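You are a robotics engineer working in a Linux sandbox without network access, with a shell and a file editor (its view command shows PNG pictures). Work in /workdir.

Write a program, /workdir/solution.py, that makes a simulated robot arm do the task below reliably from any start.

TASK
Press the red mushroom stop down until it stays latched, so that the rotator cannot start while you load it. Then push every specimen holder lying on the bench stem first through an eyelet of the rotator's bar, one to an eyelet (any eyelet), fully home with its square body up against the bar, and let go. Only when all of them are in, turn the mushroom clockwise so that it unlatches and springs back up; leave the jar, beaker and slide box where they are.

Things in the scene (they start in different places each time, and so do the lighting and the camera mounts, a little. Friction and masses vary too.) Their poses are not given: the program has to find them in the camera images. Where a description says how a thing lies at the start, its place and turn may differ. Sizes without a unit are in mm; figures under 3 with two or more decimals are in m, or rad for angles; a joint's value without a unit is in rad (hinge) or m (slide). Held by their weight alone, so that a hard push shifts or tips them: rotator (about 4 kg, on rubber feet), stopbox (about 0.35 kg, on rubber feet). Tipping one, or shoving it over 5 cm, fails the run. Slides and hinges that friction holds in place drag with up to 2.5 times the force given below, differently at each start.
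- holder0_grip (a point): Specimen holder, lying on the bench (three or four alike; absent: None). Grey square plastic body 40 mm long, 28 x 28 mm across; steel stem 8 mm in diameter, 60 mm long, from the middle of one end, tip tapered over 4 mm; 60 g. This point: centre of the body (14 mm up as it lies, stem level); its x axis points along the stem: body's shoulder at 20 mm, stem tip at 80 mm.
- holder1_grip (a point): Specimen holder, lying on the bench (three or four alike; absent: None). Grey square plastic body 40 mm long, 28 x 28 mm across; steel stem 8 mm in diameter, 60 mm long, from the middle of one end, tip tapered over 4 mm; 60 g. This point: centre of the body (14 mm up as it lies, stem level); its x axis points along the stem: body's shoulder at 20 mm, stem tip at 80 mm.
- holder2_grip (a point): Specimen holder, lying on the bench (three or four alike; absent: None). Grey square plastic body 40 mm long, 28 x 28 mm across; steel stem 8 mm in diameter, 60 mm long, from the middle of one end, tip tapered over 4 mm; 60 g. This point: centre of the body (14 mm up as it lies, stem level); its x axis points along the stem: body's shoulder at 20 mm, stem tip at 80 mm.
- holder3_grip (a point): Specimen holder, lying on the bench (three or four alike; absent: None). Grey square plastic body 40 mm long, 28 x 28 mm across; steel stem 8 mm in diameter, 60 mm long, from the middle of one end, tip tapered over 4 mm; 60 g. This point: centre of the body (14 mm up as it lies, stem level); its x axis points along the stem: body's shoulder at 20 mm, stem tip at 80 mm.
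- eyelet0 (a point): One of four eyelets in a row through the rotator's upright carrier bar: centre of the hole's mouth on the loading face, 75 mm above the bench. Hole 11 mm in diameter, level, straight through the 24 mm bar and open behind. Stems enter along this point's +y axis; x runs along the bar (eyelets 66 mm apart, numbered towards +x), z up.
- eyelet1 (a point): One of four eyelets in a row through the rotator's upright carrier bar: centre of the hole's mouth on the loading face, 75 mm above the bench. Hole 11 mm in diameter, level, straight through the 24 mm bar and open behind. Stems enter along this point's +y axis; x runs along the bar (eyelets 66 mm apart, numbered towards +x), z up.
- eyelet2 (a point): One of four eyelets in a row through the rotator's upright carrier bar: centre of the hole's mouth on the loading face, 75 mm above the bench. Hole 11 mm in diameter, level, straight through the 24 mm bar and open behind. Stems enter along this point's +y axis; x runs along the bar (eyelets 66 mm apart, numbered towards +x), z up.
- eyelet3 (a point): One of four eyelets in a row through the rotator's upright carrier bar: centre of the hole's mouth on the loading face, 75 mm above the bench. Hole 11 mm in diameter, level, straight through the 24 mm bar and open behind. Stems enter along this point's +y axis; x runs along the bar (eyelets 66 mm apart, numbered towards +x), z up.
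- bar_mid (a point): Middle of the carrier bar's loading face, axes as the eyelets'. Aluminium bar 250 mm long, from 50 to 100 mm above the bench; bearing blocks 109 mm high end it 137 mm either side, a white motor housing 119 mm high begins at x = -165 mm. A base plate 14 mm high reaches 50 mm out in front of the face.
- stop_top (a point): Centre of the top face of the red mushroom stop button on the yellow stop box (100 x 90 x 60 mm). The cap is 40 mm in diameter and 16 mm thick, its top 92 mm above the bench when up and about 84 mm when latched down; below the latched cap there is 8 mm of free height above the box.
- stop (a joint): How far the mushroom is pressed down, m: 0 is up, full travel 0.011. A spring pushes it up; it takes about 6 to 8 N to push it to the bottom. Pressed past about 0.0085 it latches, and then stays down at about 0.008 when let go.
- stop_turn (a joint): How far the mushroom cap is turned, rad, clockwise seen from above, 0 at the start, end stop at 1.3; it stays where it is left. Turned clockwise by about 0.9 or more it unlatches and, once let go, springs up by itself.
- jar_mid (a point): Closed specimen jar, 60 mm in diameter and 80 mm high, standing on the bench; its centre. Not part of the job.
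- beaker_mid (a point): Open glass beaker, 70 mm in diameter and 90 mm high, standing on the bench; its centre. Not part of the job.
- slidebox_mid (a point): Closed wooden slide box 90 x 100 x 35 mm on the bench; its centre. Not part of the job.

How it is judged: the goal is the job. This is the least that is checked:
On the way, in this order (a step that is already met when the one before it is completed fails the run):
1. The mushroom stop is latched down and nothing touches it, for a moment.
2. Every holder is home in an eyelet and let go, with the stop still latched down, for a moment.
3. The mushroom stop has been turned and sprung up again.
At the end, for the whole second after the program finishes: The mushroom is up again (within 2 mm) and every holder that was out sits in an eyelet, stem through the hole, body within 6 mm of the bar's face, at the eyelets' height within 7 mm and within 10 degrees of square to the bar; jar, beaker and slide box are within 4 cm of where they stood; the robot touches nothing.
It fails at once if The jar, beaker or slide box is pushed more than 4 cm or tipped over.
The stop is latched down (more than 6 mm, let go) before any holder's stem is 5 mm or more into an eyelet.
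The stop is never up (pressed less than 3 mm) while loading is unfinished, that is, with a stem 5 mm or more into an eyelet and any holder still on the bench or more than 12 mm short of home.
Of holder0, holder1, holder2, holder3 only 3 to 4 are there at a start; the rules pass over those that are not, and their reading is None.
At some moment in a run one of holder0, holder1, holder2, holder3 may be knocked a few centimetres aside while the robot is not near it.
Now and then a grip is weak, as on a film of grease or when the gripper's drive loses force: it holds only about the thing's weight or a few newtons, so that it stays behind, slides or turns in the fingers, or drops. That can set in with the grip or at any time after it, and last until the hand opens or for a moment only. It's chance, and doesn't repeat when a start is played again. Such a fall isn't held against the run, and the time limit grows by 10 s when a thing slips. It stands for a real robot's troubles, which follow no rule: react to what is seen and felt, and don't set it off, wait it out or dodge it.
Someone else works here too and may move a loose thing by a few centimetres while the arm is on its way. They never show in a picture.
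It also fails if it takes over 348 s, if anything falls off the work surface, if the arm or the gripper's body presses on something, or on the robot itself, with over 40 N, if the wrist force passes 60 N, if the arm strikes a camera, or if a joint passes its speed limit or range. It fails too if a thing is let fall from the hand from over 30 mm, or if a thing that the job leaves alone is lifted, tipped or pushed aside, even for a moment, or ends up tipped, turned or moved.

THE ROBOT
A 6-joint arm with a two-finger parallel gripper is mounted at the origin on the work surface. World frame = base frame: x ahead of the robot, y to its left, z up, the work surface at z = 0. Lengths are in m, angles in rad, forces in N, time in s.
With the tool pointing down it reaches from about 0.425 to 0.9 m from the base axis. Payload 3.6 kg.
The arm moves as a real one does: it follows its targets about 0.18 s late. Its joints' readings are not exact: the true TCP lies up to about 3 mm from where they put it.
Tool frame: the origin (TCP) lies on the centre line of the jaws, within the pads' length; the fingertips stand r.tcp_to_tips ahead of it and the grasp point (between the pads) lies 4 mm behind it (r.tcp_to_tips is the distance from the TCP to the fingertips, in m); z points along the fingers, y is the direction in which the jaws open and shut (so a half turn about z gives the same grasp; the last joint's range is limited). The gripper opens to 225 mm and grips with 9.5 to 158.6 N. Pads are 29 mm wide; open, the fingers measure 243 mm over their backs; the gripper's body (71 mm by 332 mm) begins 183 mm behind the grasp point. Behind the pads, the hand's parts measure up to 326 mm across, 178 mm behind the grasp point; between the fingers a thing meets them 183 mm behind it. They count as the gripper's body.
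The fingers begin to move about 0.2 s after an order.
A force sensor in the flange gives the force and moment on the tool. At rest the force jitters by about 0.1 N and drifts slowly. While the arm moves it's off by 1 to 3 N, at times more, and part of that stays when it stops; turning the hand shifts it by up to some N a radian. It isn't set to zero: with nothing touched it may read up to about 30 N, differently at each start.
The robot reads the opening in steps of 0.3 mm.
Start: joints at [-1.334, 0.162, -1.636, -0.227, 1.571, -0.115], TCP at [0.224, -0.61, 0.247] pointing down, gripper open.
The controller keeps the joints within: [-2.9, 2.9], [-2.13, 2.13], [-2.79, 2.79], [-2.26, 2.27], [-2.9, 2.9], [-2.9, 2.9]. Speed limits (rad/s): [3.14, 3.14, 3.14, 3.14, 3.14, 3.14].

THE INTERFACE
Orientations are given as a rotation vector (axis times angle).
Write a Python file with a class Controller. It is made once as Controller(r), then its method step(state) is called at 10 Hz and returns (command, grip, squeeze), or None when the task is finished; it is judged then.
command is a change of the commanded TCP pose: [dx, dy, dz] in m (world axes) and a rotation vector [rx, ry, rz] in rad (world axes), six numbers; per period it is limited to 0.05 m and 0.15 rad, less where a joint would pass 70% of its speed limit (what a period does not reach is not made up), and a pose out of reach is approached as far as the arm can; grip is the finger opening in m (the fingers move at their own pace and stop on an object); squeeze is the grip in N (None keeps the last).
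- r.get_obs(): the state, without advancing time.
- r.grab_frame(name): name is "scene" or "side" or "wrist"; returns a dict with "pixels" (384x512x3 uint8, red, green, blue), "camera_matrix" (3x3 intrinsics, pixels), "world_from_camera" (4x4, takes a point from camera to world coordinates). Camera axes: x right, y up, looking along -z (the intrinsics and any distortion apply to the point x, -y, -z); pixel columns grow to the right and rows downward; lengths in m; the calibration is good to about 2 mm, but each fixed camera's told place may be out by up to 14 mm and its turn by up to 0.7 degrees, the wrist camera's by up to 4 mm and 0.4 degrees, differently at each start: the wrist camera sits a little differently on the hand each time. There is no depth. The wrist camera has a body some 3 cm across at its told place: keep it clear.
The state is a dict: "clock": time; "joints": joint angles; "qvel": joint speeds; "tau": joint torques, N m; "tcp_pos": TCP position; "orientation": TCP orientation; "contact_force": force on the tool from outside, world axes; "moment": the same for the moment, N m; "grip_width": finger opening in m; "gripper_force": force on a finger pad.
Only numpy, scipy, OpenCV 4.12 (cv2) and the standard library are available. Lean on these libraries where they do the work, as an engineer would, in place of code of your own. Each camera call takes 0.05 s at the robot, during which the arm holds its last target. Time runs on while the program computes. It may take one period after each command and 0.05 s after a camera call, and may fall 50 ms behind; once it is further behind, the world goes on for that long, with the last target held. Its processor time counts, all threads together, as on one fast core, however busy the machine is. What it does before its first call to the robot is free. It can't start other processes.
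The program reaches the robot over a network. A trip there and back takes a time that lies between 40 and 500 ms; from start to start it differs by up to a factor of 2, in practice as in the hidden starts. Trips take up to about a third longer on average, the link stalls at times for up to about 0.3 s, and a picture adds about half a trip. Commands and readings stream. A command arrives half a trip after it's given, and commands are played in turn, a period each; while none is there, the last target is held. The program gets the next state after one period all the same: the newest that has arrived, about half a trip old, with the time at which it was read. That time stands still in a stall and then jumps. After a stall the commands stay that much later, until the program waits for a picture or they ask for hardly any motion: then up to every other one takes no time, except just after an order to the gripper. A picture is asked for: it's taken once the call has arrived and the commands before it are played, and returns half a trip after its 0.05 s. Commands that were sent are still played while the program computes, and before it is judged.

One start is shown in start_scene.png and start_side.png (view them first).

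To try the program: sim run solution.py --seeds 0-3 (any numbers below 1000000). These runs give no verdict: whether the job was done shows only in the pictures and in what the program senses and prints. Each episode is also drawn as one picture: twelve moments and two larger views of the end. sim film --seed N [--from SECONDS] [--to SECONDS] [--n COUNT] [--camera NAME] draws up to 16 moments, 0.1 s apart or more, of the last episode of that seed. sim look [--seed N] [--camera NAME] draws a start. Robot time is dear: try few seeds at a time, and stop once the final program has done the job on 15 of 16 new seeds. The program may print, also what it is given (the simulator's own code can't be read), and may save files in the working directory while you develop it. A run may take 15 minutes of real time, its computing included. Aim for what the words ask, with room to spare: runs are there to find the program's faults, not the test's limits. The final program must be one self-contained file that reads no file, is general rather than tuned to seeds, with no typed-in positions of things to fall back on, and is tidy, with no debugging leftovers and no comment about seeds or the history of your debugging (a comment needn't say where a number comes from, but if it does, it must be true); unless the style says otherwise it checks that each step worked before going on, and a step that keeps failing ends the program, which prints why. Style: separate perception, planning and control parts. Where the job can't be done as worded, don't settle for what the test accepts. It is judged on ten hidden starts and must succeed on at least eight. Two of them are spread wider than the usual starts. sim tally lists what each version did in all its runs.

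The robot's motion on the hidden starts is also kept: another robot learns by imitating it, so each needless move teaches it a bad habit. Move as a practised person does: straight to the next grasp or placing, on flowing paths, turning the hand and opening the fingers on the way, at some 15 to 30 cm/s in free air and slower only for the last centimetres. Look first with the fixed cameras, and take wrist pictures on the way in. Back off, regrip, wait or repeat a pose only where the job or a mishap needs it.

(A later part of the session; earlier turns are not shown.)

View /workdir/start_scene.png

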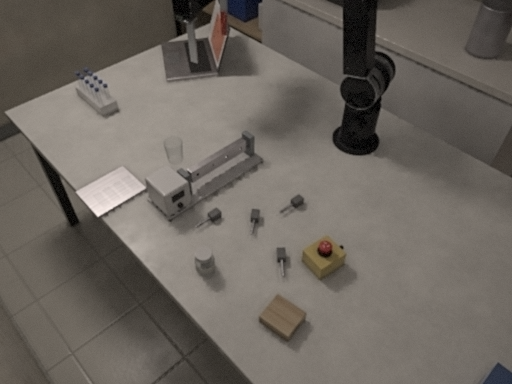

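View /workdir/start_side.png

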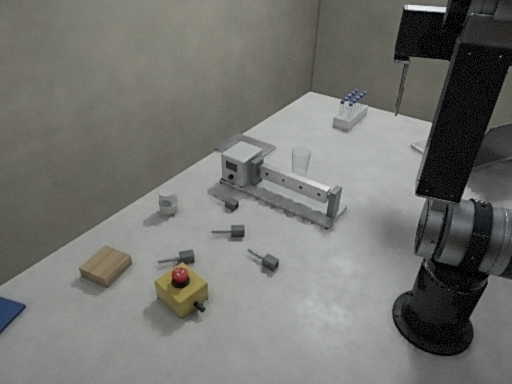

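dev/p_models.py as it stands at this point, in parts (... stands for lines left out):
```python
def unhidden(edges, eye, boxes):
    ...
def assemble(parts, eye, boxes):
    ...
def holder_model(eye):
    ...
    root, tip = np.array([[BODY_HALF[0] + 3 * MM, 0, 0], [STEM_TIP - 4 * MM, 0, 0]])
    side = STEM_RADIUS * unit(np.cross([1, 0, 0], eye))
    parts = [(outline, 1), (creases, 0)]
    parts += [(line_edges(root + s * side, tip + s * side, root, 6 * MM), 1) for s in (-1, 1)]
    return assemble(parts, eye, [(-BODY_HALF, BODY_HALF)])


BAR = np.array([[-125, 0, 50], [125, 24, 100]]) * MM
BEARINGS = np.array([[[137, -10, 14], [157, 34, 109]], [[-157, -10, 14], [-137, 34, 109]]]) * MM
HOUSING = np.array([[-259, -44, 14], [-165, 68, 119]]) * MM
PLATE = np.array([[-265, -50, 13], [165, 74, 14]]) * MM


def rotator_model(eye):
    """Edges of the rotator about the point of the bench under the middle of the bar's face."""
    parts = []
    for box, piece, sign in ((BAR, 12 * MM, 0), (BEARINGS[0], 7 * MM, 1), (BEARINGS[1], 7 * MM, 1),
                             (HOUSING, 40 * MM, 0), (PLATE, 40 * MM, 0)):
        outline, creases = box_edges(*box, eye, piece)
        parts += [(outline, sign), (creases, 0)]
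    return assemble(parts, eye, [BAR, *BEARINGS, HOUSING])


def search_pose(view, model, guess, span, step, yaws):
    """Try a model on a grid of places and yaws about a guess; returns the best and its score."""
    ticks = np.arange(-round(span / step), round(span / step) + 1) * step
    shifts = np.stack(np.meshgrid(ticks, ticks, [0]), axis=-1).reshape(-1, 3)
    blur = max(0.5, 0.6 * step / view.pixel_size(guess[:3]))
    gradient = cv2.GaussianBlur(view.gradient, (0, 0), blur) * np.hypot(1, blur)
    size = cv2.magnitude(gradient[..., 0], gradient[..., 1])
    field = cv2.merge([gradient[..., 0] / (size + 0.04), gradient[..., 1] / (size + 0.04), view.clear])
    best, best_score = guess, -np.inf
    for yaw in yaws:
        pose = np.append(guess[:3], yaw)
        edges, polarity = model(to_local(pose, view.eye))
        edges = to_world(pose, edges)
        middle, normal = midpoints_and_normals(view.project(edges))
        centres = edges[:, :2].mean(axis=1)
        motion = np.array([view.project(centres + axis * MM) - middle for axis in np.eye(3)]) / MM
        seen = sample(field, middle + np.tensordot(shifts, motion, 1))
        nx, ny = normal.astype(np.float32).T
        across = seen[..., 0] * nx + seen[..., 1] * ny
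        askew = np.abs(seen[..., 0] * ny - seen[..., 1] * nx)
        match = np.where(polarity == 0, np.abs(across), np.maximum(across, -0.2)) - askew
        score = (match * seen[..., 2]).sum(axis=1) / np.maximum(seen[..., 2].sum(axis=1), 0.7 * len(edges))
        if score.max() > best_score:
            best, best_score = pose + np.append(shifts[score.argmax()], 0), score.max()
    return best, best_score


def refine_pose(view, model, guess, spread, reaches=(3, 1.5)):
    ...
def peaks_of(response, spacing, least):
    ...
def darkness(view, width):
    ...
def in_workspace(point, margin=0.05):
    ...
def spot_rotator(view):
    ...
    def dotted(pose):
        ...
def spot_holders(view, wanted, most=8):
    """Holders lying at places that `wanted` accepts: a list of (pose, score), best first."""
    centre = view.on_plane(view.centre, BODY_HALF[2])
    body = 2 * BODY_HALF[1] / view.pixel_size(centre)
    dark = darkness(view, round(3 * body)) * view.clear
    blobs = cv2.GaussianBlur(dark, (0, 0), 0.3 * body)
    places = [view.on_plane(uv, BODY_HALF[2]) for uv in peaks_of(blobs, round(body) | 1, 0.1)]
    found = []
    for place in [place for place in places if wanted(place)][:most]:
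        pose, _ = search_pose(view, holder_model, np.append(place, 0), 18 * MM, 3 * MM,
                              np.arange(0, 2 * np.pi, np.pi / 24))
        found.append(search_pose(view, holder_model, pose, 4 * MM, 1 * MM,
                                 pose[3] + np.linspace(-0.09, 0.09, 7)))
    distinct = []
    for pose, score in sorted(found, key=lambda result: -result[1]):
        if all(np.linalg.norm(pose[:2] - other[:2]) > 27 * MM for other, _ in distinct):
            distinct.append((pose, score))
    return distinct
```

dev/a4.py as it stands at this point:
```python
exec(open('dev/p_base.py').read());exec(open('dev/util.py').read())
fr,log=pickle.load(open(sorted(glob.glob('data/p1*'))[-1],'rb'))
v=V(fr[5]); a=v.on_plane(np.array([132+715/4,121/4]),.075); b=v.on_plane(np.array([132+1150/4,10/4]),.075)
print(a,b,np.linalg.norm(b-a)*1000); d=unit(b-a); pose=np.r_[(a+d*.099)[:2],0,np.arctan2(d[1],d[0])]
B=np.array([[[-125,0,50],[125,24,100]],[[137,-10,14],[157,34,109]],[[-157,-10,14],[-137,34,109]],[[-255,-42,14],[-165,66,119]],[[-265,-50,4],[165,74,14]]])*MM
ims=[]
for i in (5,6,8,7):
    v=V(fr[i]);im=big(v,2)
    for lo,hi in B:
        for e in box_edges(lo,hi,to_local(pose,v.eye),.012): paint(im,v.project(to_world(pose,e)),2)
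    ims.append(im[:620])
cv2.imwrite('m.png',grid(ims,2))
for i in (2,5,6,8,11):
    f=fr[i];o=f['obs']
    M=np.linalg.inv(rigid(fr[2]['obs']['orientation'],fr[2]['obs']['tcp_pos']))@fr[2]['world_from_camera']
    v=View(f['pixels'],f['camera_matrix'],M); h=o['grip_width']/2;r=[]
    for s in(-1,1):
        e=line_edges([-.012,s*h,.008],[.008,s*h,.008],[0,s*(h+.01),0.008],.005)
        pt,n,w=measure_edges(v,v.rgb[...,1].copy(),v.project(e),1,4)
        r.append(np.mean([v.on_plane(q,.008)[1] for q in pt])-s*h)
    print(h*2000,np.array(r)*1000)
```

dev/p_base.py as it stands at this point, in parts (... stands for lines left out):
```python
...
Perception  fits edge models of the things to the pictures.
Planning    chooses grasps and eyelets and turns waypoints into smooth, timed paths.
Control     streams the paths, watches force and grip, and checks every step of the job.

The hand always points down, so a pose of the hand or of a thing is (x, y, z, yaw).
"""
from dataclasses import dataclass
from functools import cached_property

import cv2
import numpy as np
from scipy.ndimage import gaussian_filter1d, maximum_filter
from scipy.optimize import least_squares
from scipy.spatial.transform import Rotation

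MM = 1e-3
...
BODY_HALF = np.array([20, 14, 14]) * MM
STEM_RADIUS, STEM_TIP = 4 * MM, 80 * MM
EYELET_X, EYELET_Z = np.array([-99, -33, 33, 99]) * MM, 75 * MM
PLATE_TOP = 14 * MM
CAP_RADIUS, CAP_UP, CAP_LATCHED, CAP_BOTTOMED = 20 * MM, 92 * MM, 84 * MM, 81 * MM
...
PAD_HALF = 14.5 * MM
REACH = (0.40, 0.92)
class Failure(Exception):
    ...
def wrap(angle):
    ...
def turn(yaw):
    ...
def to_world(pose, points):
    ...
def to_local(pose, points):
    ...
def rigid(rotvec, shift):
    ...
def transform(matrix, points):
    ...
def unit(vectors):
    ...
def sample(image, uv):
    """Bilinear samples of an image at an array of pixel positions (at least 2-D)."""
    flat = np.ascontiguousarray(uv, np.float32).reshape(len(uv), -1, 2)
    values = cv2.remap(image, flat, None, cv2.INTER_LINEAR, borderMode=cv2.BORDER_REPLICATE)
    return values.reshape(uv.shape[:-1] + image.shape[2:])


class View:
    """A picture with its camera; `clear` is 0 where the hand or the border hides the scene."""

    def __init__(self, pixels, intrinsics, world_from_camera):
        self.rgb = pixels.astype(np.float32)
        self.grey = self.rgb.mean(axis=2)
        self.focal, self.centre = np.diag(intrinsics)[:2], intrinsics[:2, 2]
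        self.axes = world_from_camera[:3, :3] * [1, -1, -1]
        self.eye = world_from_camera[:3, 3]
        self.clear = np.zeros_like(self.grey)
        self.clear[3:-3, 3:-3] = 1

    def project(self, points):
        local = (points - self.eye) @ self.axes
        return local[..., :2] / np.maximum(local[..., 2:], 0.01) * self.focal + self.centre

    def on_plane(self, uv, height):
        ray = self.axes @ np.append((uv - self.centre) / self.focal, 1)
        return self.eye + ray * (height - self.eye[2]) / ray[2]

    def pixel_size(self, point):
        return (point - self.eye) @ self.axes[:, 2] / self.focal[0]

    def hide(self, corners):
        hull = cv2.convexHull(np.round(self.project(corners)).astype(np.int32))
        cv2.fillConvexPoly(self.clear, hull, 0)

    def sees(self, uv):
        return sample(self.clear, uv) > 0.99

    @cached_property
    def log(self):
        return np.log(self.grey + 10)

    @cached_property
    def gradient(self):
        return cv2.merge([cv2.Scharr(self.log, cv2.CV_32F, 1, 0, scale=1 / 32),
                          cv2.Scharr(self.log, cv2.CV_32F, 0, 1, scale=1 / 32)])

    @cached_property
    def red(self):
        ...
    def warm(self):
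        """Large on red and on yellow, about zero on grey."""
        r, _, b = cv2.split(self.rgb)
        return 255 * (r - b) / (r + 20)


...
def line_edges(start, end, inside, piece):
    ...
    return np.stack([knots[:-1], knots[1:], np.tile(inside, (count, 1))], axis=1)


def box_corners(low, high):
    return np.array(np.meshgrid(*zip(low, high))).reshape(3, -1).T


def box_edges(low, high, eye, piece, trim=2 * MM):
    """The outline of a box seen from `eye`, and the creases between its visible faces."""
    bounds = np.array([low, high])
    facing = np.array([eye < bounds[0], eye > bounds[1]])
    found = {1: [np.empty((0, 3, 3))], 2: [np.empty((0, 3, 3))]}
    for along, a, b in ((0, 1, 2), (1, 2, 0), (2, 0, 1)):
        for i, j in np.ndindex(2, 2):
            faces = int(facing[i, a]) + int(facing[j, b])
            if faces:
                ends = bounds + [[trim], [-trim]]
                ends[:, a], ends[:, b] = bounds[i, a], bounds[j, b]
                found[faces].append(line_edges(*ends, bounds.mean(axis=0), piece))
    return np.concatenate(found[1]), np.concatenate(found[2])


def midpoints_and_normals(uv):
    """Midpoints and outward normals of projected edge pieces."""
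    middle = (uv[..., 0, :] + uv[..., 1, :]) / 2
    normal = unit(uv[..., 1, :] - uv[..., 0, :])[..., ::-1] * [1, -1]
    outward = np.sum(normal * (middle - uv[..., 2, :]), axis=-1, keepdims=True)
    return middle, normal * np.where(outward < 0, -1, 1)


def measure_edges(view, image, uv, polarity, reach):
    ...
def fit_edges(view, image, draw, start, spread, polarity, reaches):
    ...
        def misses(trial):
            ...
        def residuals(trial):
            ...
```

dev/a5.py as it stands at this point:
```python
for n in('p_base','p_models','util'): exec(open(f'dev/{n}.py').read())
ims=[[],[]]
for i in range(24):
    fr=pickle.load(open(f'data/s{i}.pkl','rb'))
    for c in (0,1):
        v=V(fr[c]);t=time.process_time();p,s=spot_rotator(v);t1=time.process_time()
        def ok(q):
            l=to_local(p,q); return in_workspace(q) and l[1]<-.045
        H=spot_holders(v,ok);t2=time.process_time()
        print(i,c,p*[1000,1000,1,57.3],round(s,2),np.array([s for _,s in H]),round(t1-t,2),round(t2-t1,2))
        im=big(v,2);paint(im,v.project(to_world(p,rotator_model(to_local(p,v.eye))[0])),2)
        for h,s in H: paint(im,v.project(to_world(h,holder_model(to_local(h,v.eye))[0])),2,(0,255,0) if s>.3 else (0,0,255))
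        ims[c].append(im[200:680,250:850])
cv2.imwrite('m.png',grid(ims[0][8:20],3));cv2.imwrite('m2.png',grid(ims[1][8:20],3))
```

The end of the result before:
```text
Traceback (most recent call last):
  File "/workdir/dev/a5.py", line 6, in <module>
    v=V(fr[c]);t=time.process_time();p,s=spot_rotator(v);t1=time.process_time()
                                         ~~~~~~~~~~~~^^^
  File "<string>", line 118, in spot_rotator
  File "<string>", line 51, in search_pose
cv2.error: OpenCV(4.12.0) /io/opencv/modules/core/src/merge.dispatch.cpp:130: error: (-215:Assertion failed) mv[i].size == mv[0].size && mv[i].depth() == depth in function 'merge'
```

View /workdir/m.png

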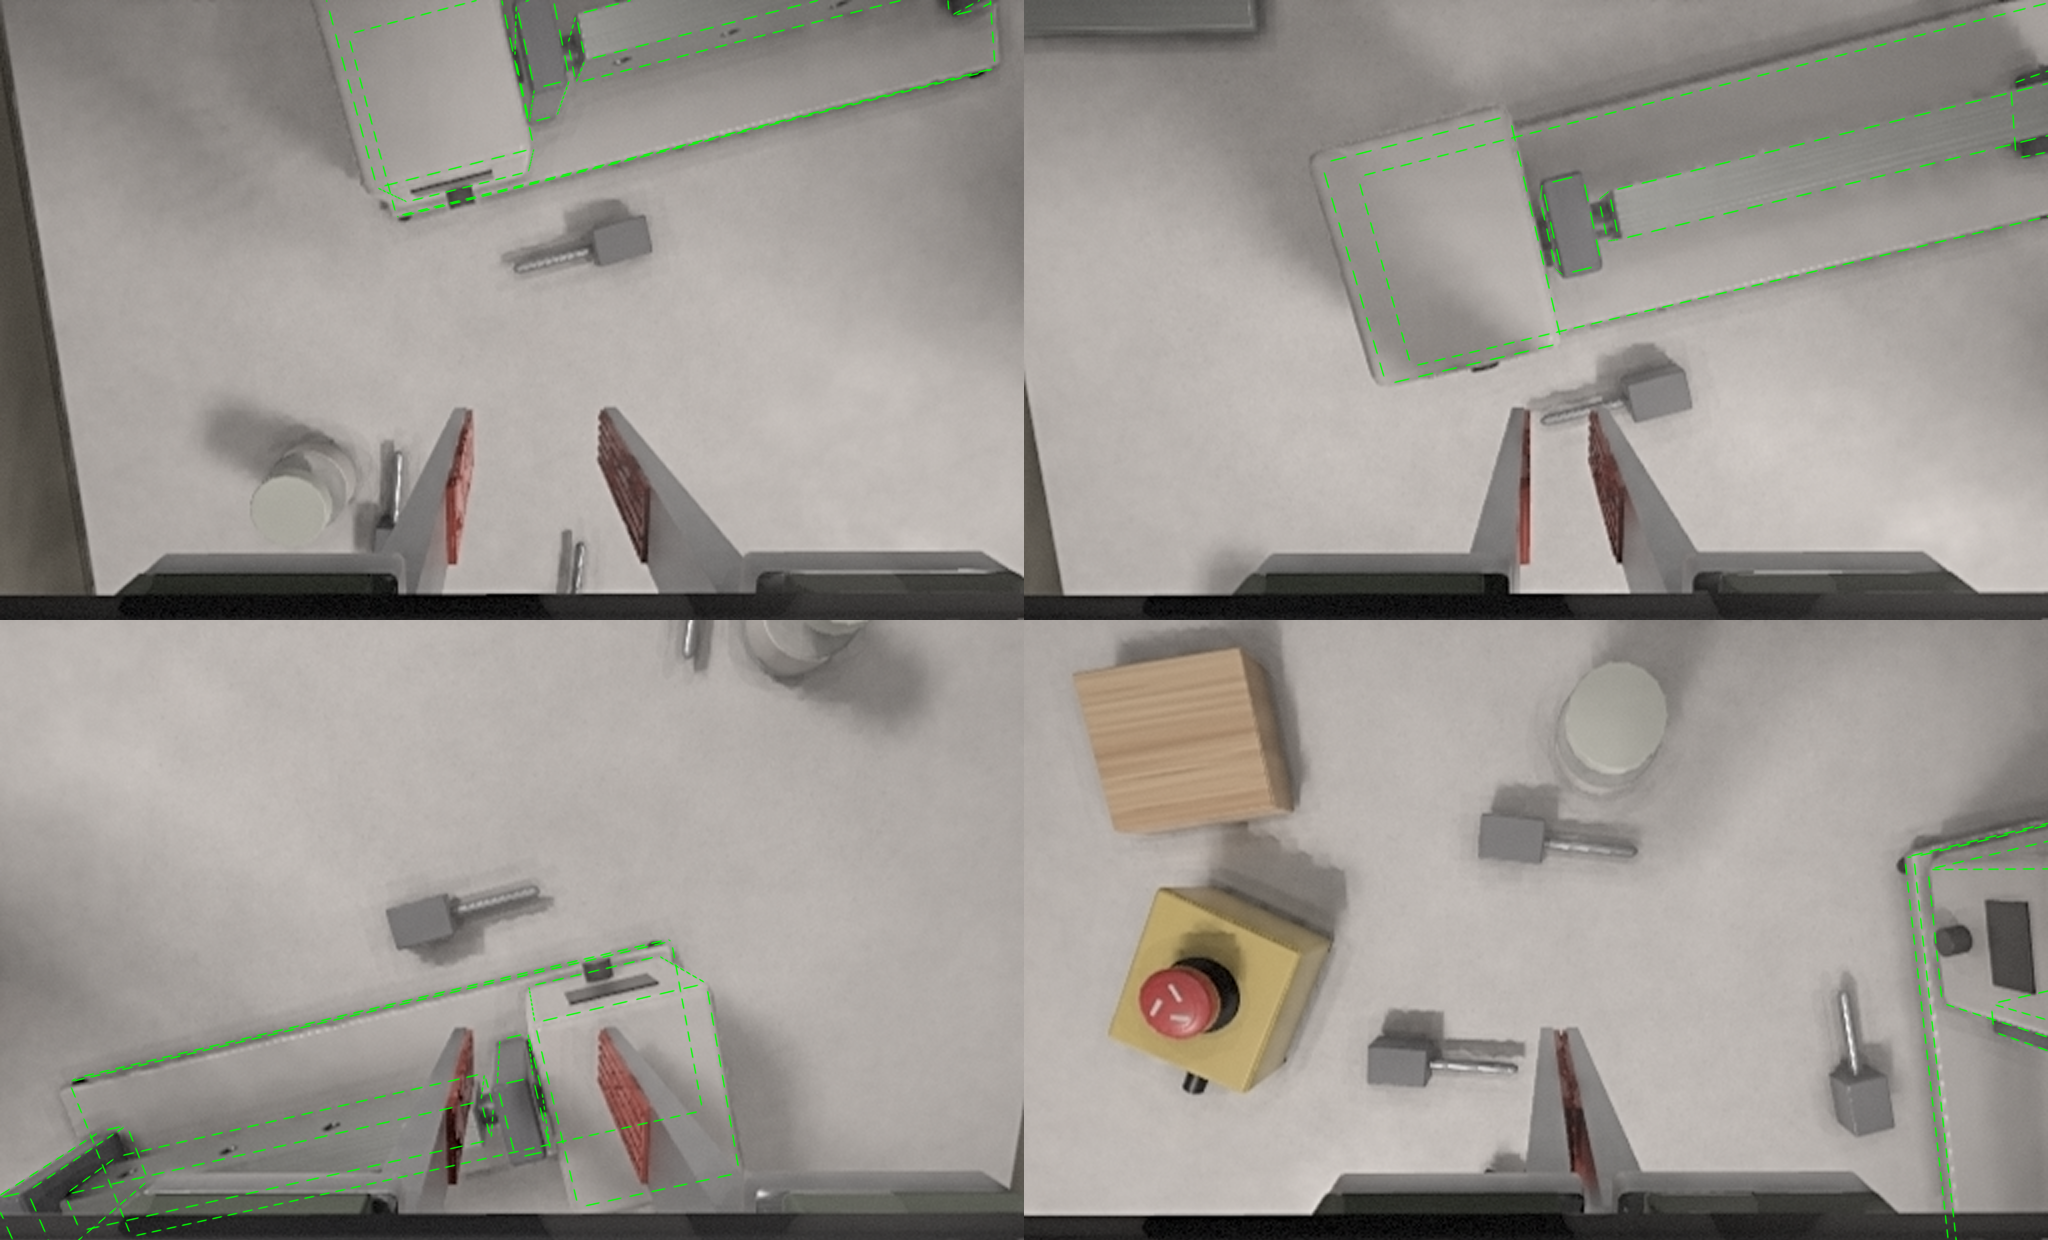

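```bash
cd /workdir; sed -i 's/\* np.hypot(1, blur)/* float(np.hypot(1, blur))/' dev/p_models.py; export OMP_NUM_THREADS=1 OPENBLAS_NUM_THREADS=1; echo "cv2.setNumThreads(1)" >> dev/util.py; python3 dev/a5.py
```

View /workdir/m.png

```text
0 0 [ 533.72 -223.63    0.    167.72] 0.41 [0.45 0.36 0.33 0.31 0.28 0.14 0.11] 0.54 1.47
0 1 [ 537.26 -199.97    0.    168.22] 0.42 [0.55 0.54 0.43 0.29 0.24 0.22 0.21 0.17] 0.49 1.51
1 0 [ 448.73 -224.36    0.   -166.64] 0.49 [0.54 0.53 0.45 0.29 0.29 0.2  0.16 0.11] 0.46 1.44
1 1 [ 420.05 -236.52    0.   -167.32] 0.52 [0.55 0.55 0.53 0.48 0.21 0.17 0.13 0.13] 0.47 1.52
2 0 [ 541.5  -197.03    0.    171.54] 0.44 [0.48 0.47 0.47 0.34 0.33 0.29 0.22 0.18] 0.47 1.5
2 1 [ 546.83 -208.72    0.    170.86] 0.41 [0.53 0.51 0.46 0.41 0.28 0.21 0.15] 0.55 1.63
3 0 [ 459.66 -307.99    0.   -175.69] 0.45 [0.55 0.55 0.47 0.4  0.28 0.23 0.16 0.1 ] 0.47 1.91
3 1 [ 457.09 -324.77    0.   -175.26] 0.31 [0.56 0.53 0.52 0.48 0.28 0.26 0.2  0.14] 0.55 1.72
4 0 [ 556.75 -221.92    0.    170.19] 0.43 [0.45 0.44 0.4  0.33 0.3  0.27 0.23 0.13] 0.52 1.6
4 1 [ 561.71 -196.95    0.    170.9 ] 0.4 [0.55 0.47 0.41 0.25 0.23 0.18 0.04] 0.54 1.76
5 0 [ 534.46 -194.33    0.    177.05] 0.4 [0.42 0.39 0.38 0.34 0.33 0.14 0.12 0.09] 0.57 1.66
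5 1 [ 535.92 -174.96    0.    176.7 ] 0.45 [0.56 0.55 0.49 0.44 0.31 0.26 0.21 0.13] 0.57 1.56
6 0 [ 540.31 -219.      0.    178.32] 0.5 [0.5  0.47 0.43 0.41 0.4  0.21 0.2  0.17] 0.52 1.66
6 1 [ 524.95 -220.06    0.    179.12] 0.42 [0.59 0.54 0.52 0.4  0.25 0.23 0.17 0.14] 0.49 1.47
7 0 [ 448.4  -250.11    0.    174.97] 0.44 [0.53 0.53 0.46 0.42 0.31 0.24 0.23 0.11] 0.48 1.49
7 1 [ 472.71 -248.92    0.    175.  ] 0.39 [0.64 0.63 0.55 0.51 0.35 0.26 0.2  0.2 ] 0.49 1.52
8 0 [ 522.85 -190.65    0.   -171.33] 0.5 [0.49 0.4  0.39 0.34 0.19 0.18 0.16 0.15] 0.5 1.49
8 1 [ 508.6  -202.84    0.   -169.62] 0.45 [0.5  0.49 0.44 0.26 0.21 0.19 0.17 0.14] 0.52 1.46
9 0 [ 449.75 -239.63    0.   -171.15] 0.47 [0.44 0.34 0.3  0.3  0.26 0.26 0.24 0.12] 0.49 1.6
9 1 [ 442.9  -216.47    0.   -171.76] 0.36 [0.52 0.49 0.48 0.46 0.21 0.17] 0.5 1.45
10 0 [ 572.69 -215.83    0.    171.71] 0.48 [0.5  0.41 0.37 0.28 0.23 0.19 0.17 0.15] 0.52 1.58
10 1 [ 560.14 -206.21    0.    173.09] 0.44 [0.57 0.5  0.43 0.21 0.2  0.18 0.14 0.12] 0.49 1.44
11 0 [ 524.66 -227.45    0.    168.42] 0.42 [0.5  0.48 0.45 0.44 0.44 0.34 0.23 0.19] 0.45 1.45
11 1 [ 545.57 -218.37    0.    169.88] 0.45 [0.55 0.48 0.36 0.34 0.32 0.26 0.21 0.12] 0.53 1.46
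12 0 [ 468.89 -277.76    0.    172.46] 0.44 [0.46 0.44 0.42 0.25 0.18 0.16 0.16 0.12] 0.46 1.71
12 1 [ 468.82 -279.27    0.    175.17] 0.44 [0.55 0.51 0.47 0.47 0.27 0.23 0.22] 0.68 1.54
13 0 [569.78 -82.23   0.   175.32] 0.37 [0.49 0.48 0.45 0.38 0.35 0.31 0.21 0.16] 0.63 1.71
13 1 [568.   -85.14   0.   174.74] 0.41 [0.52 0.5  0.45 0.42 0.27 0.18 0.14 0.12] 0.56 1.52
14 0 [ 565.23 -182.44    0.   -168.42] 0.45 [0.42 0.41 0.39 0.36 0.21 0.17 0.13 0.11] 0.46 1.44
14 1 [ 563.32 -201.86    0.   -167.66] 0.41 [0.64 0.57 0.45 0.4  0.29 0.28 0.26 0.19] 0.51 1.5
15 0 [ 522.58 -119.65    0.    169.83] 0.48 [0.56 0.42 0.41 0.36 0.33 0.2  0.19 0.14] 0.62 1.56
15 1 [ 509.4  -124.98    0.    169.53] 0.48 [0.48 0.46 0.44 0.43 0.3  0.29 0.25 0.21] 0.52 1.51
16 0 [ 492.58 -196.98    0.    178.16] 0.45 [0.41 0.41 0.38 0.28 0.26 0.23 0.12] 0.49 1.5
16 1 [ 490.06 -244.07    0.    178.39] 0.35 [0.59 0.54 0.38 0.29 0.27 0.25 0.15 0.13] 0.6 1.75
17 0 [ 564.99 -166.48    0.    177.37] 0.38 [0.56 0.51 0.5  0.42 0.26 0.21 0.17 0.12] 0.48 1.52
17 1 [ 554.14 -180.82    0.   -180.01] 0.43 [0.68 0.65 0.59 0.53 0.23 0.23 0.13] 0.48 1.5
18 0 [ 468.27 -231.51    0.    170.77] 0.53 [0.46 0.44 0.4  0.25 0.21 0.21 0.14] 0.47 1.7
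18 1 [ 451.99 -231.35    0.    170.57] 0.43 [0.55 0.45 0.4  0.22 0.22 0.16 0.15 0.15] 0.57 1.45
19 0 [ 486.5  -184.59    0.    170.16] 0.44 [0.58 0.53 0.4  0.36 0.24 0.22 0.19 0.12] 0.49 1.45
19 1 [ 510.74 -179.72    0.    171.21] 0.43 [0.52 0.45 0.44 0.42 0.27 0.25 0.18 0.14] 0.52 1.46
20 0 [ 425.61 -262.43    0.   -178.13] 0.49 [0.42 0.39 0.37 0.32 0.32 0.26 0.19 0.16] 0.46 1.45
20 1 [ 441.78 -263.01    0.   -177.02] 0.45 [0.56 0.48 0.45 0.41 0.3  0.17 0.16 0.13] 0.53 1.77
21 0 [ 447.58 -279.99    0.    170.81] 0.44 [0.5  0.49 0.48 0.47 0.34 0.25 0.19 0.14] 0.55 1.66
21 1 [ 425.35 -264.19    0.    169.79] 0.39 [0.62 0.58 0.54 0.42 0.32 0.31 0.22 0.21] 0.55 1.61
22 0 [ 513.37 -232.54    0.   -173.98] 0.41 [0.54 0.46 0.44 0.4  0.39 0.23 0.17 0.13] 0.5 1.64
22 1 [ 523.31 -235.35    0.   -173.7 ] 0.39 [0.59 0.56 0.47 0.44 0.26 0.25 0.23 0.14] 0.53 1.63
23 0 [ 446.96 -288.6     0.    172.47] 0.4 [0.5  0.46 0.42 0.24 0.22 0.16 0.1 ] 0.52 1.49
23 1 [ 447.93 -295.89    0.    172.94] 0.36 [0.62 0.43 0.35 0.33 0.28 0.25 0.25 0.23] 0.59 1.65
```

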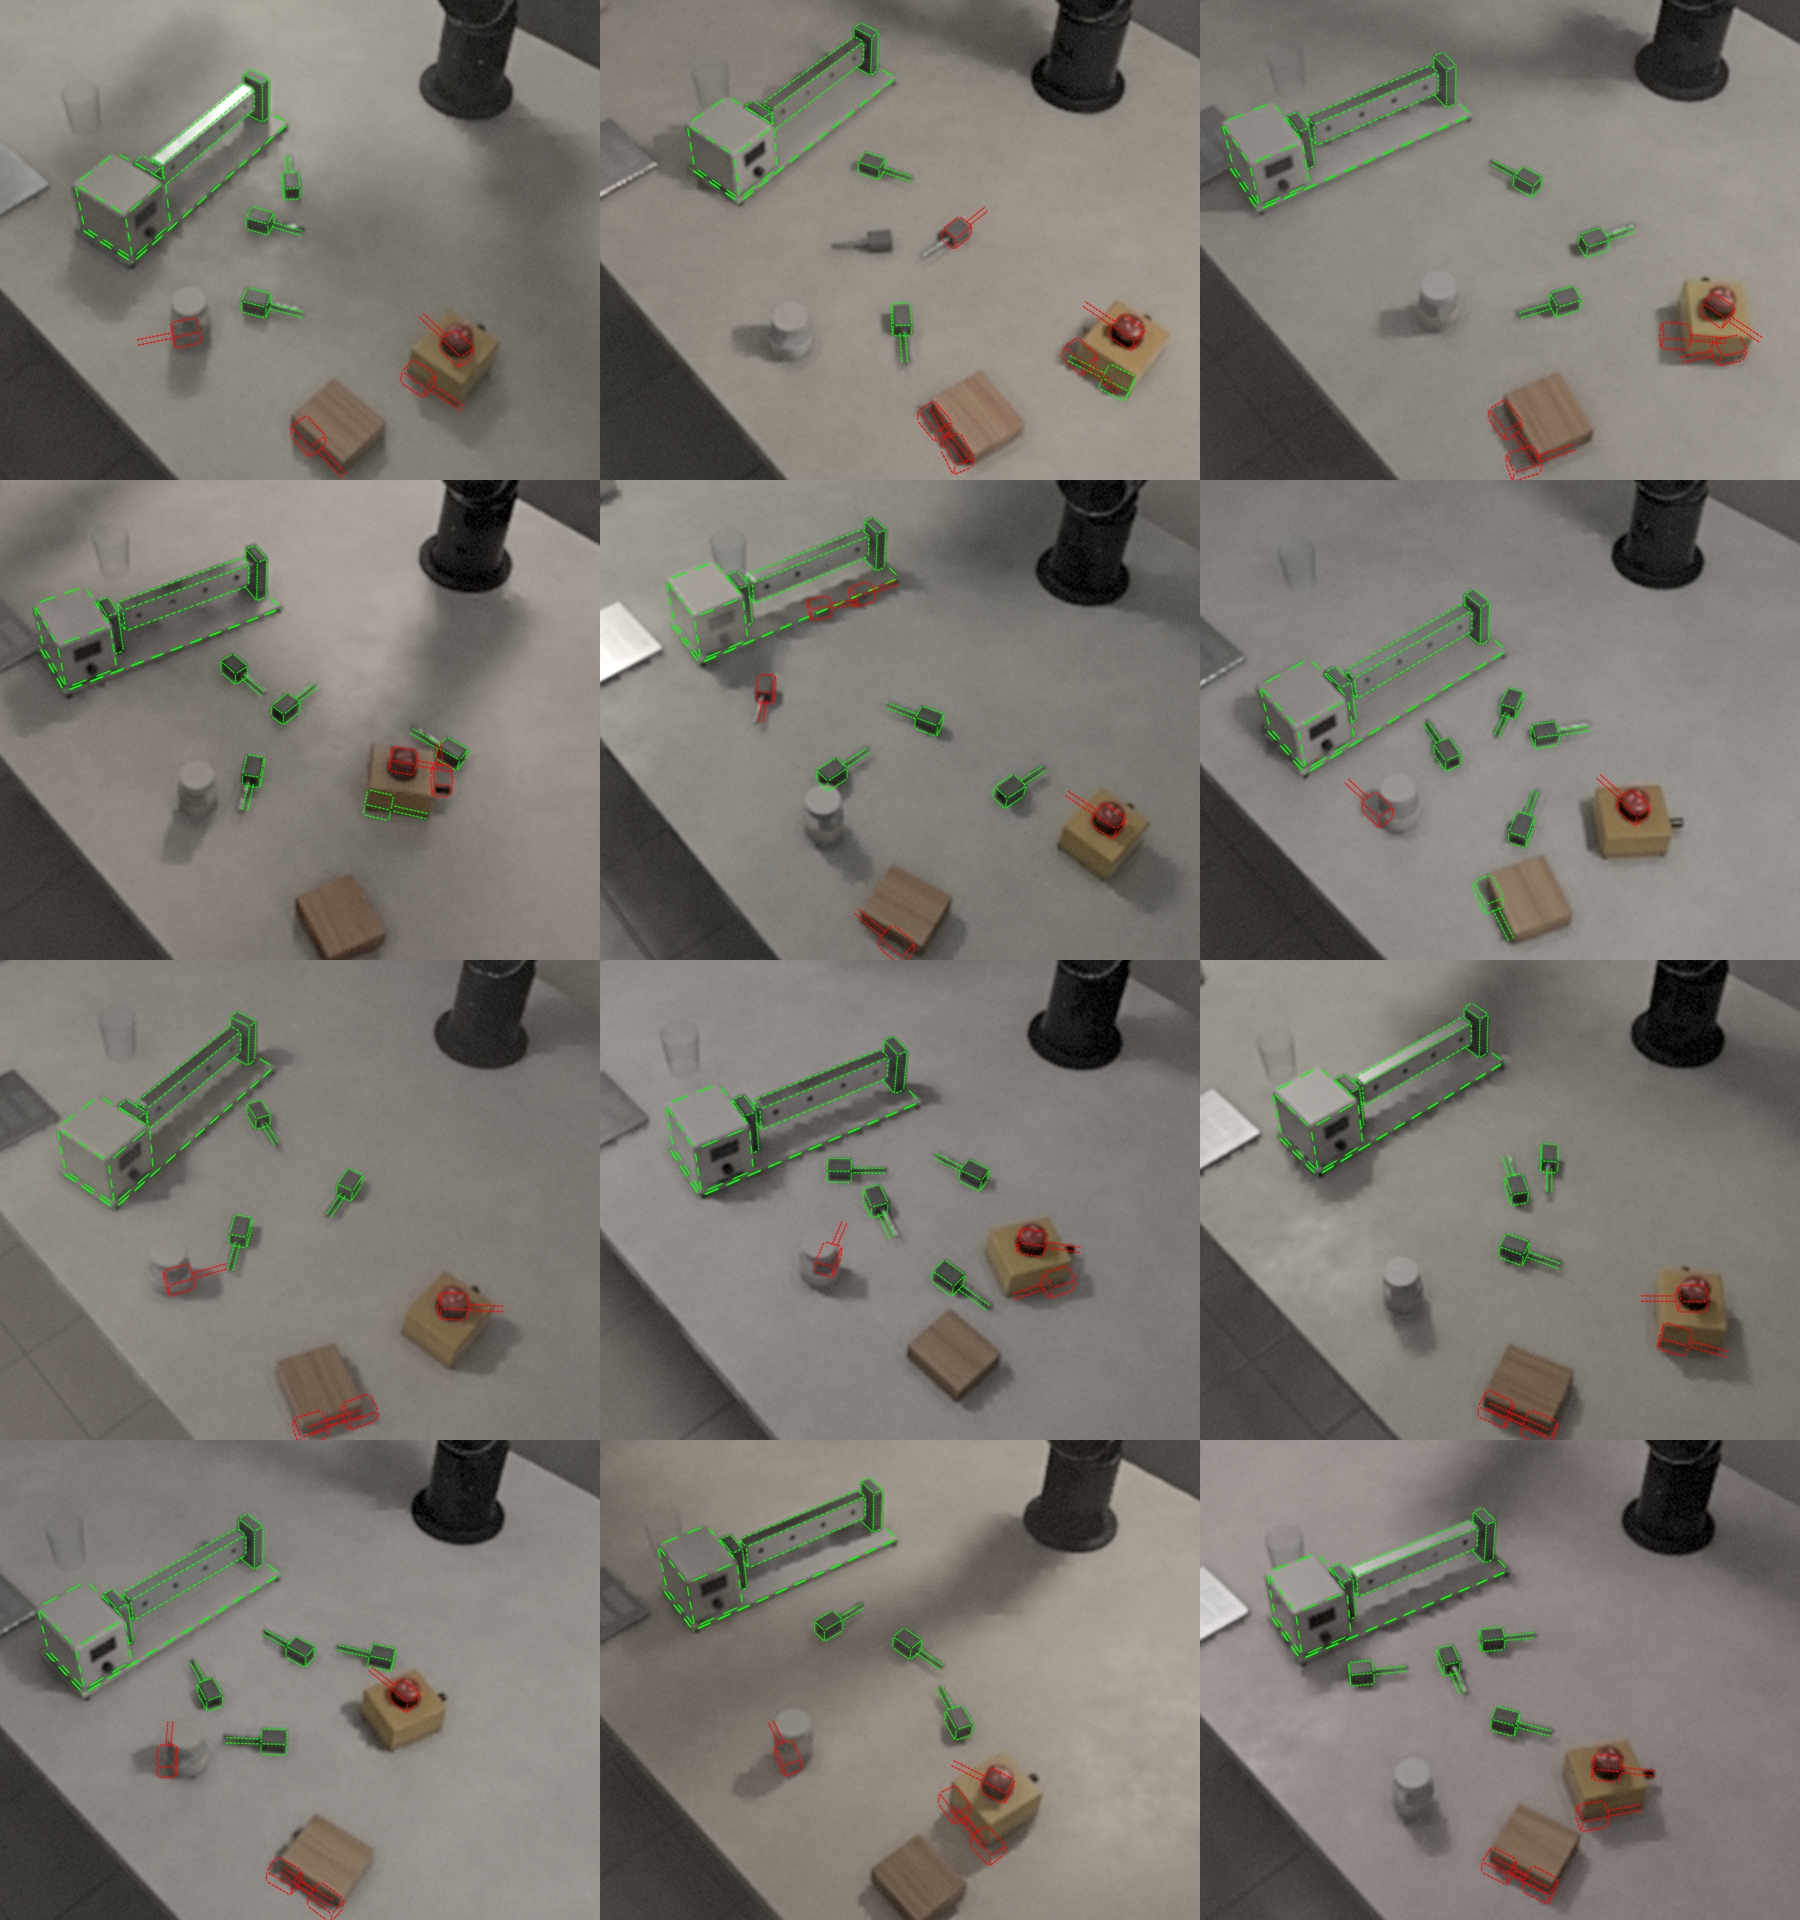

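```bash
cd /workdir; python3 - <<'E'
b=open('dev/p_base.py').read()
i=b.index('def box_edges');j=b.index('def midpoints_and_normals')
b=b[:i]+'''class Boxes:
    """Edge model of a thing made of boxes, each given as (bounds, piece length, polarity)."""

    def __init__(self, *boxes):
        self.bounds = np.array([bounds for bounds, _, _ in boxes])
        edges, faces, polarity = [], [], []
        for bounds, piece, sign in boxes:
            for (a, b), i, j in product(((0, 1), (1, 2), (2, 0)), (0, 1), (0, 1)):
                ends = bounds + [[2 * MM], [-2 * MM]]
                ends[:, a], ends[:, b] = bounds[i, a], bounds[j, b]
                for edge in line_edges(*ends, bounds.mean(axis=0), piece):
                    edges.append(edge)
                    faces.append([np.eye(3)[a] * (2 * i - 1), np.eye(3)[b] * (2 * j - 1)])
                    polarity.append(sign)
        self.edges, self.faces, self.polarity = map(np.array, (edges, faces, polarity))
        self.middles = self.edges[:, :2].mean(axis=1)

    def __call__(self, eye):
        """The pieces visible from `eye`, and their polarity (unknown along creases)."""
        ray = unit(eye - self.middles) + 1e-9
        facing = np.sum(np.einsum("pfk,pk->pf", self.faces, ray) > 0, axis=1)
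        keep = facing > 0
        if len(self.bounds) > 1:
            crossings = (self.bounds[:, :, None] - self.middles) / ray
            enter, leave = crossings.min(axis=1).max(axis=2), crossings.max(axis=1).min(axis=2)
            keep &= np.all(leave < np.maximum(enter, 0) + MM, axis=0)
        return self.edges[keep], np.where(facing == 1, self.polarity, 0)[keep]


'''+b[j:]
b=b.replace("from functools import cached_property\n","from functools import cached_property\nfrom itertools import product\n")
i=b.index('    @cached_property\n    def gradient');j=b.index('    @cached_property\n    def red')
b=b[:i]+'''    def edge_field(self, blur):
        """Saturated brightness gradient (two channels) and the `clear` mask."""
        if blur not in self.fields:
            smooth = cv2.GaussianBlur(self.log, (0, 0), blur) * float(np.hypot(1, blur) / 32)
            gx, gy = cv2.Scharr(smooth, -1, 1, 0), cv2.Scharr(smooth, -1, 0, 1)
            size = cv2.magnitude(gx, gy) + 0.04
            self.fields[blur] = cv2.merge([gx / size, gy / size, self.clear])
        return self.fields[blur]

'''+b[j:]
b=b.replace("        self.clear[3:-3, 3:-3] = 1\n","        self.clear[3:-3, 3:-3] = 1\n        self.fields = {}\n")
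b=b.replace("self.rgb.mean(axis=2)","cv2.cvtColor(self.rgb, cv2.COLOR_RGB2GRAY)")
b=b.replace("        return 255 * (r - b) / (r + 20)\n","        warm = 255 * (r - b) / (r + 20)\n        return warm - np.median(warm[::8, ::8])\n")
open('dev/p_base.py','w').write(b)
m=open('dev/p_models.py').read()
m='''BAR = np.array([[-125, 0, 50], [125, 24, 100]]) * MM
BEARINGS = np.array([[[137, -10, 14], [157, 34, 109]], [[-157, -10, 14], [-137, 34, 109]]]) * MM
HOUSING = np.array([[-259, -44, 14], [-165, 68, 119]]) * MM
PLATE = np.array([[-265, -50, 13], [165, 74, 14]]) * MM
STOP_BOX = np.array([[-50, -45, 3], [50, 45, 60]]) * MM

# The rotator's origin is the point of the bench under the middle of the bar's loading face.
rotator_model = Boxes((BAR, 12 * MM, 0), (BEARINGS[0], 7 * MM, 1), (BEARINGS[1], 7 * MM, 1),
                      (HOUSING, 40 * MM, 0), (PLATE, 40 * MM, 0))
stop_box_model = Boxes((STOP_BOX, 10 * MM, -1))
body_model = Boxes((np.array([-BODY_HALF, BODY_HALF]), 6 * MM, 1))
STEM_AXIS = line_edges([BODY_HALF[0] + 3 * MM, 0, 0], [STEM_TIP - 4 * MM, 0, 0], [0, 0, 0], 6 * MM)


def holder_model(eye):
    """Edges of a holder about the centre of its body, stem along x."""
    edges, polarity = body_model(eye)
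    side = STEM_RADIUS * unit(np.array([0, -eye[2], eye[1]])) * [[1], [1], [0]]
    behind_body = BODY_HALF[0] - BODY_HALF[2] * eye[0] / np.abs(eye[1:]).max()
    axis = STEM_AXIS[STEM_AXIS[:, 0, 0] > behind_body]
    return np.concatenate([edges, axis + side, axis - side]), np.append(polarity, np.ones(2 * len(axis)))


'''+m[m.index('def search_pose'):]
i=m.index('    blur = max');j=m.index('    best, best_score = guess')
m=m[:i]+"    field = view.edge_field(max(0.5, round(1.2 * step / view.pixel_size(guess[:3])) / 2))\n"+m[j:]
m=m.replace("    dark = darkness(view, round(3 * body)) * view.clear\n","""    coloured = cv2.dilate(cv2.blur(view.warm, (3, 3)), np.ones((round(body / 2) | 1,) * 2, np.uint8)) > 35
    dark = darkness(view, round(3 * body)) * view.clear * ~coloured
""")
m+='''
def spot_cap(view):
    """The middle of the mushroom cap, a red spot of the right size amid yellow; or None."""
    red = (cv2.blur(view.red, (3, 3)) > 45).astype(np.uint8)
    count, _, stats, centres = cv2.connectedComponentsWithStats(
        cv2.morphologyEx(red, cv2.MORPH_CLOSE, np.ones((5, 5), np.uint8)) * (view.clear > 0))
    angles = np.linspace(0, 2 * np.pi, 24, endpoint=False)
    ring = np.column_stack([38 * np.cos(angles), 38 * np.sin(angles), np.full(24, -25)]) * MM
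    best, best_score = None, 0.25
    for label in range(1, count):
        point = view.on_plane(centres[label], CAP_LATCHED)
        size = stats[label, cv2.CC_STAT_AREA] * view.pixel_size(point) ** 2 / (np.pi * CAP_RADIUS ** 2)
        if in_workspace(point, 0.1) and 0.25 < size < 2:
            score = np.mean(sample(view.warm, view.project(point + ring)[None]) > 50)
            if score > best_score:
                best, best_score = point, score
    return best

'''
open('dev/p_models.py','w').write(m)
E
sed -i 's/round(t2-t1,2))/round(t2-t1,2),spot_cap(v)*1000)/' dev/a5.py; OMP_NUM_THREADS=1 python3 dev/a5.py
cat dev/p_base.py dev/p_models.py > dev/probe3.py; sed -n '2,/def run/p' dev/probe1.py >> dev/probe3.py; cat >> dev/probe3.py <<'E'
        for n in('scene','side','wrist'): s.pic(n)
        vs=[View(f['pixels'],f['camera_matrix'],f['world_from_camera']) for f in s.fr[:2]]
        a,b=[spot_rotator(v)[0] for v in vs]; b[3]=a[3]+wrap(b[3]-a[3]); rot=(a+b)/2
        cap=np.mean([spot_cap(v) for v in vs],0); s.fr[0]['rot']=rot; s.fr[0]['cap']=cap
        y0=wrap(rot[3]+np.pi/2); s.g=0.028
        for x,y,z,dy in [(0,-.09,.36,0),(0,-.14,.2,0),(0,-.09,.14,0),(.06,-.11,.14,0),(.07,-.1,.15,1.57),(.05,.1,.2,1.57),(0,.05,.16,3.14),(0,-.11,.14,3.14)]:
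            yield from s.go(to_world(rot,[x,y,z]),y0+dy,3); s.pic('wrist')
        s.g=0.0
        yield from s.go([*cap[:2],.15],0.5,2); s.pic('wrist')
        yield from s.go([*cap[:2],.108],0.5,8)
        f0=s.st['contact_force'][2]; s.fr[0]['i0']=len(s.log)
        while s.st['contact_force'][2]-f0<11 and s.p[2]>.08:
            s.p[2]-=.0004; yield np.array([0,0,-.0004,0,0,0])
        for i in range(25):
            s.p[2]+=.001; yield np.array([0,0,.001,0,0,0])
        yield from s.go([*cap[:2],.15],0.5,2); s.pic('wrist'); s.pic('side'); s.pic('scene')
    def step(s,st):
        s.st=st
        c=next(s.gen,None)
        s.log.append((st,s.p.copy(),s.y,s.g))
        if c is None:
            pickle.dump((s.fr,s.log),open('/workdir/data/p3_%d.pkl'%int(time.time()*1000),'wb')); return None
        return c,s.g,20
import pickle,time
E
sim run dev/probe3.py --seeds 8-10
```

```text
0 0 [ 533.72 -223.63    0.    167.72] 0.41 [0.45 0.36 0.33 0.31 0.31 0.3  0.09] 0.19 0.57 [493.33 453.47  84.  ]
0 1 [ 537.26 -199.97    0.    168.22] 0.42 [0.55 0.54 0.43 0.21 0.19 0.19 0.17 0.09] 0.19 0.56 [496.85 460.02  84.  ]
1 0 [ 448.73 -224.36    0.   -166.64] 0.49 [0.54 0.53 0.46 0.3  0.28 0.28 0.2  0.13] 0.19 0.55 [617.78 316.95  84.  ]
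1 1 [ 420.05 -236.52    0.   -167.32] 0.52 [0.55 0.54 0.52 0.48 0.2  0.14 0.11 0.11] 0.2 0.56 [589.5  311.75  84.  ]
2 0 [ 541.5  -197.03    0.    171.54] 0.44 [0.48 0.47 0.47 0.37 0.33 0.22 0.2  0.12] 0.17 0.56 [422.27 394.75  84.  ]
2 1 [ 546.83 -208.72    0.    170.86] 0.41 [0.53 0.51 0.48 0.41 0.18 0.15 0.13] 0.18 0.56 [424.21 389.14  84.  ]
3 0 [ 459.66 -307.99    0.   -175.69] 0.45 [0.55 0.54 0.47 0.4  0.29 0.25 0.19] 0.17 0.56 [365.47 341.71  84.  ]
3 1 [ 457.09 -324.77    0.   -175.26] 0.31 [0.56 0.53 0.52 0.48 0.21 0.21 0.16 0.14] 0.2 0.56 [354.37 343.36  84.  ]
4 0 [ 556.75 -221.92    0.    170.19] 0.43 [0.45 0.44 0.44 0.36 0.35 0.25 0.23 0.13] 0.17 0.56 [430.3  477.52  84.  ]
4 1 [ 561.58 -197.88    0.    171.01] 0.4 [0.55 0.47 0.41 0.17 0.14 0.08 0.06] 0.18 0.56 [435.83 482.06  84.  ]
5 0 [ 534.46 -194.33    0.    177.05] 0.4 [0.42 0.41 0.38 0.33 0.29 0.25 0.12] 0.2 0.56 [568.55 315.49  84.  ]
5 1 [ 535.92 -174.96    0.    176.7 ] 0.46 [0.56 0.55 0.49 0.44 0.21 0.18 0.13] 0.21 0.56 [562.4  328.88  84.  ]
6 0 [ 540.31 -219.      0.    178.32] 0.5 [0.51 0.49 0.43 0.43 0.41 0.24 0.2  0.17] 0.2 0.56 [585.39 313.09  84.  ]
6 1 [ 524.95 -220.06    0.    179.12] 0.42 [0.59 0.55 0.52 0.4  0.26 0.26 0.15] 0.2 0.56 [575.17 318.07  84.  ]
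7 0 [ 448.4  -250.11    0.    174.97] 0.44 [0.54 0.54 0.48 0.43 0.23 0.21 0.11] 0.17 0.56 [501.63 446.87  84.  ]
7 1 [ 472.71 -248.92    0.    175.  ] 0.39 [0.65 0.64 0.56 0.51 0.28 0.21 0.13] 0.19 0.56 [511.61 446.84  84.  ]
8 0 [ 522.85 -190.65    0.   -171.33] 0.49 [0.49 0.41 0.4  0.34 0.21 0.2  0.2  0.13] 0.2 0.57 [558.39 382.46  84.  ]
8 1 [ 508.6  -202.84    0.   -169.62] 0.45 [0.53 0.49 0.44 0.19 0.18 0.18 0.15 0.11] 0.23 0.57 [533.99 370.74  84.  ]
9 0 [ 449.75 -239.63    0.   -171.15] 0.47 [0.44 0.42 0.36 0.34 0.29 0.26 0.24 0.15] 0.17 0.56 [457.6  460.07  84.  ]
9 1 [ 442.9  -216.47    0.   -171.76] 0.36 [0.52 0.49 0.48 0.46 0.21 0.19 0.12 0.06] 0.21 0.56 [443.94 468.97  84.  ]
10 0 [ 572.69 -215.83    0.    171.71] 0.48 [0.52 0.41 0.37 0.29 0.28 0.2  0.16] 0.19 0.56 [446.46 436.49  84.  ]
10 1 [ 560.14 -206.21    0.    173.09] 0.44 [0.57 0.5  0.42 0.23 0.22 0.18 0.09] 0.22 0.57 [435.03 439.75  84.  ]
11 0 [ 524.66 -227.45    0.    168.42] 0.42 [0.52 0.5  0.45 0.44 0.42 0.21 0.16 0.15] 0.18 0.57 [506.09 278.77  84.  ]
11 1 [ 545.57 -218.37    0.    169.88] 0.45 [0.55 0.48 0.36 0.34 0.2  0.17 0.14] 0.26 0.57 [526.39 288.09  84.  ]
12 0 [ 468.89 -277.76    0.    172.46] 0.44 [0.47 0.46 0.42 0.25 0.17 0.16 0.12 0.11] 0.17 0.57 [477.8  428.23  84.  ]
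12 1 [ 468.82 -279.27    0.    175.17] 0.44 [0.55 0.51 0.47 0.47 0.22 0.21 0.21 0.19] 0.23 0.57 [461.88 436.69  84.  ]
13 0 [573.78 -82.23   0.   175.32] 0.37 [0.49 0.49 0.47 0.39 0.37 0.35 0.28 0.21] 0.19 0.56 [549.13 371.14  84.  ]
13 1 [568.   -85.14   0.   174.74] 0.41 [0.52 0.5  0.45 0.42 0.2  0.15 0.12 0.11] 0.23 0.56 [538.53 369.02  84.  ]
14 0 [ 565.23 -182.44    0.   -168.42] 0.45 [0.44 0.41 0.39 0.36 0.2  0.19 0.17 0.12] 0.19 0.57 [566.01 406.42  84.  ]
14 1 [ 563.32 -201.86    0.   -167.66] 0.41 [0.64 0.58 0.45 0.3  0.26 0.23 0.19 0.12] 0.24 0.57 [562.51 398.06  84.  ]
15 0 [ 522.58 -119.65    0.    169.83] 0.48 [0.56 0.45 0.41 0.37 0.33 0.26 0.15] 0.22 0.57 [489.94 312.74  84.  ]
15 1 [ 509.4  -124.98    0.    169.53] 0.48 [0.48 0.46 0.44 0.43 0.22 0.19 0.17 0.14] 0.23 0.59 [474.19 312.93  84.  ]
16 0 [ 492.58 -196.98    0.    178.16] 0.45 [0.43 0.41 0.38 0.21 0.2  0.18 0.17] 0.17 0.58 [529.62 438.34  84.  ]
16 1 [ 490.06 -244.07    0.    178.39] 0.35 [0.6  0.54 0.38 0.29 0.27 0.22 0.21 0.1 ] 0.28 0.61 [524.47 406.66  84.  ]
17 0 [ 564.99 -166.48    0.    177.37] 0.38 [0.56 0.51 0.5  0.43 0.34 0.34 0.2  0.18] 0.21 0.6 [490.75 257.21  84.  ]
17 1 [ 554.14 -180.82    0.   -180.01] 0.43 [0.68 0.66 0.59 0.54 0.2  0.19 0.16 0.13] 0.21 0.6 [469.41 252.81  84.  ]
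18 0 [ 468.27 -231.51    0.    170.77] 0.53 [0.46 0.45 0.44 0.4  0.21 0.16 0.15 0.13] 0.19 0.59 [622.69 356.49  84.  ]
18 1 [ 451.99 -231.35    0.    170.57] 0.43 [0.55 0.46 0.4  0.32 0.24 0.23 0.15 0.11] 0.21 0.59 [600.83 357.99  84.  ]
19 0 [ 486.5  -184.59    0.    170.16] 0.44 [0.61 0.53 0.41 0.4  0.36 0.26 0.14 0.14] 0.24 0.59 [561.84 331.4   84.  ]
19 1 [ 510.74 -179.72    0.    171.21] 0.43 [0.51 0.45 0.44 0.42 0.23 0.23 0.13 0.09] 0.27 0.6 [582.15 333.08  84.  ]
20 0 [ 425.61 -262.43    0.   -178.13] 0.49 [0.43 0.39 0.37 0.35 0.33 0.22 0.16] 0.19 0.59 [454.95 371.38  84.  ]
20 1 [ 441.78 -263.01    0.   -177.02] 0.45 [0.57 0.48 0.48 0.41 0.24 0.17 0.17] 0.24 0.6 [456.16 372.66  84.  ]
21 0 [ 447.87 -279.72    0.    170.46] 0.44 [0.5  0.49 0.48 0.47 0.34 0.19 0.19 0.16] 0.2 0.62 [538.73 356.37  84.  ]
21 1 [ 425.35 -264.19    0.    169.79] 0.39 [0.63 0.59 0.54 0.44 0.33 0.32 0.2  0.1 ] 0.24 0.62 [512.47 361.94  84.  ]
22 0 [ 513.37 -232.54    0.   -173.98] 0.41 [0.54 0.48 0.44 0.41 0.39 0.22 0.16 0.11] 0.16 0.56 [482.04 494.42  84.  ]
22 1 [ 523.31 -235.35    0.   -173.7 ] 0.39 [0.61 0.58 0.47 0.44 0.27 0.26 0.21 0.07] 0.18 0.57 [489.12 482.63  84.  ]
23 0 [ 446.96 -288.6     0.    172.47] 0.39 [0.51 0.46 0.43 0.31 0.27 0.21 0.12] 0.2 0.56 [476.72 342.16  84.  ]
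seed 8: ran (35.36 s, 0.17 s of it while the program computed)
  peaks (forces smoothed over 0.04 s; joint_speed as a share of its limit): {'wrist_N': 38.54, 'joint_speed': 0.45}; upsets: ['holder3 knocked at 14.0 s', 'stopbox was moved 16 mm at 20.8 s']
seed 9: ran (34.44 s, 0.11 s of it while the program computed)
  peaks (forces smoothed over 0.04 s; joint_speed as a share of its limit): {'wrist_N': 23.94, 'joint_speed': 0.43}; upsets: ['stopbox was moved 22 mm at 19.5 s']
seed 10: ran (35.72 s, 0.13 s of it while the program computed)
  peaks (forces smoothed over 0.04 s; joint_speed as a share of its limit): {'wrist_N': 46.85, 'joint_speed': 0.37}; upsets: ['holder2 knocked at 14.6 s']
seed 8 drawn, picture: /workdir/pics/film_29_8.png
seed 9 drawn, picture: /workdir/pics/film_29_9.png
seed 10 drawn, picture: /workdir/pics/film_29_10.png
3 run
Traceback (most recent call last):
  File "/workdir/dev/a5.py", line 10, in <module>
    print(i,c,p*[1000,1000,1,57.3],round(s,2),np.array([s for _,s in H]),round(t1-t,2),round(t2-t1,2),spot_cap(v)*1000)
                                                                                                      ~~~~~~~~~~~^~~~~
TypeError: unsupported operand type(s) for *: 'NoneType' and 'int'
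```

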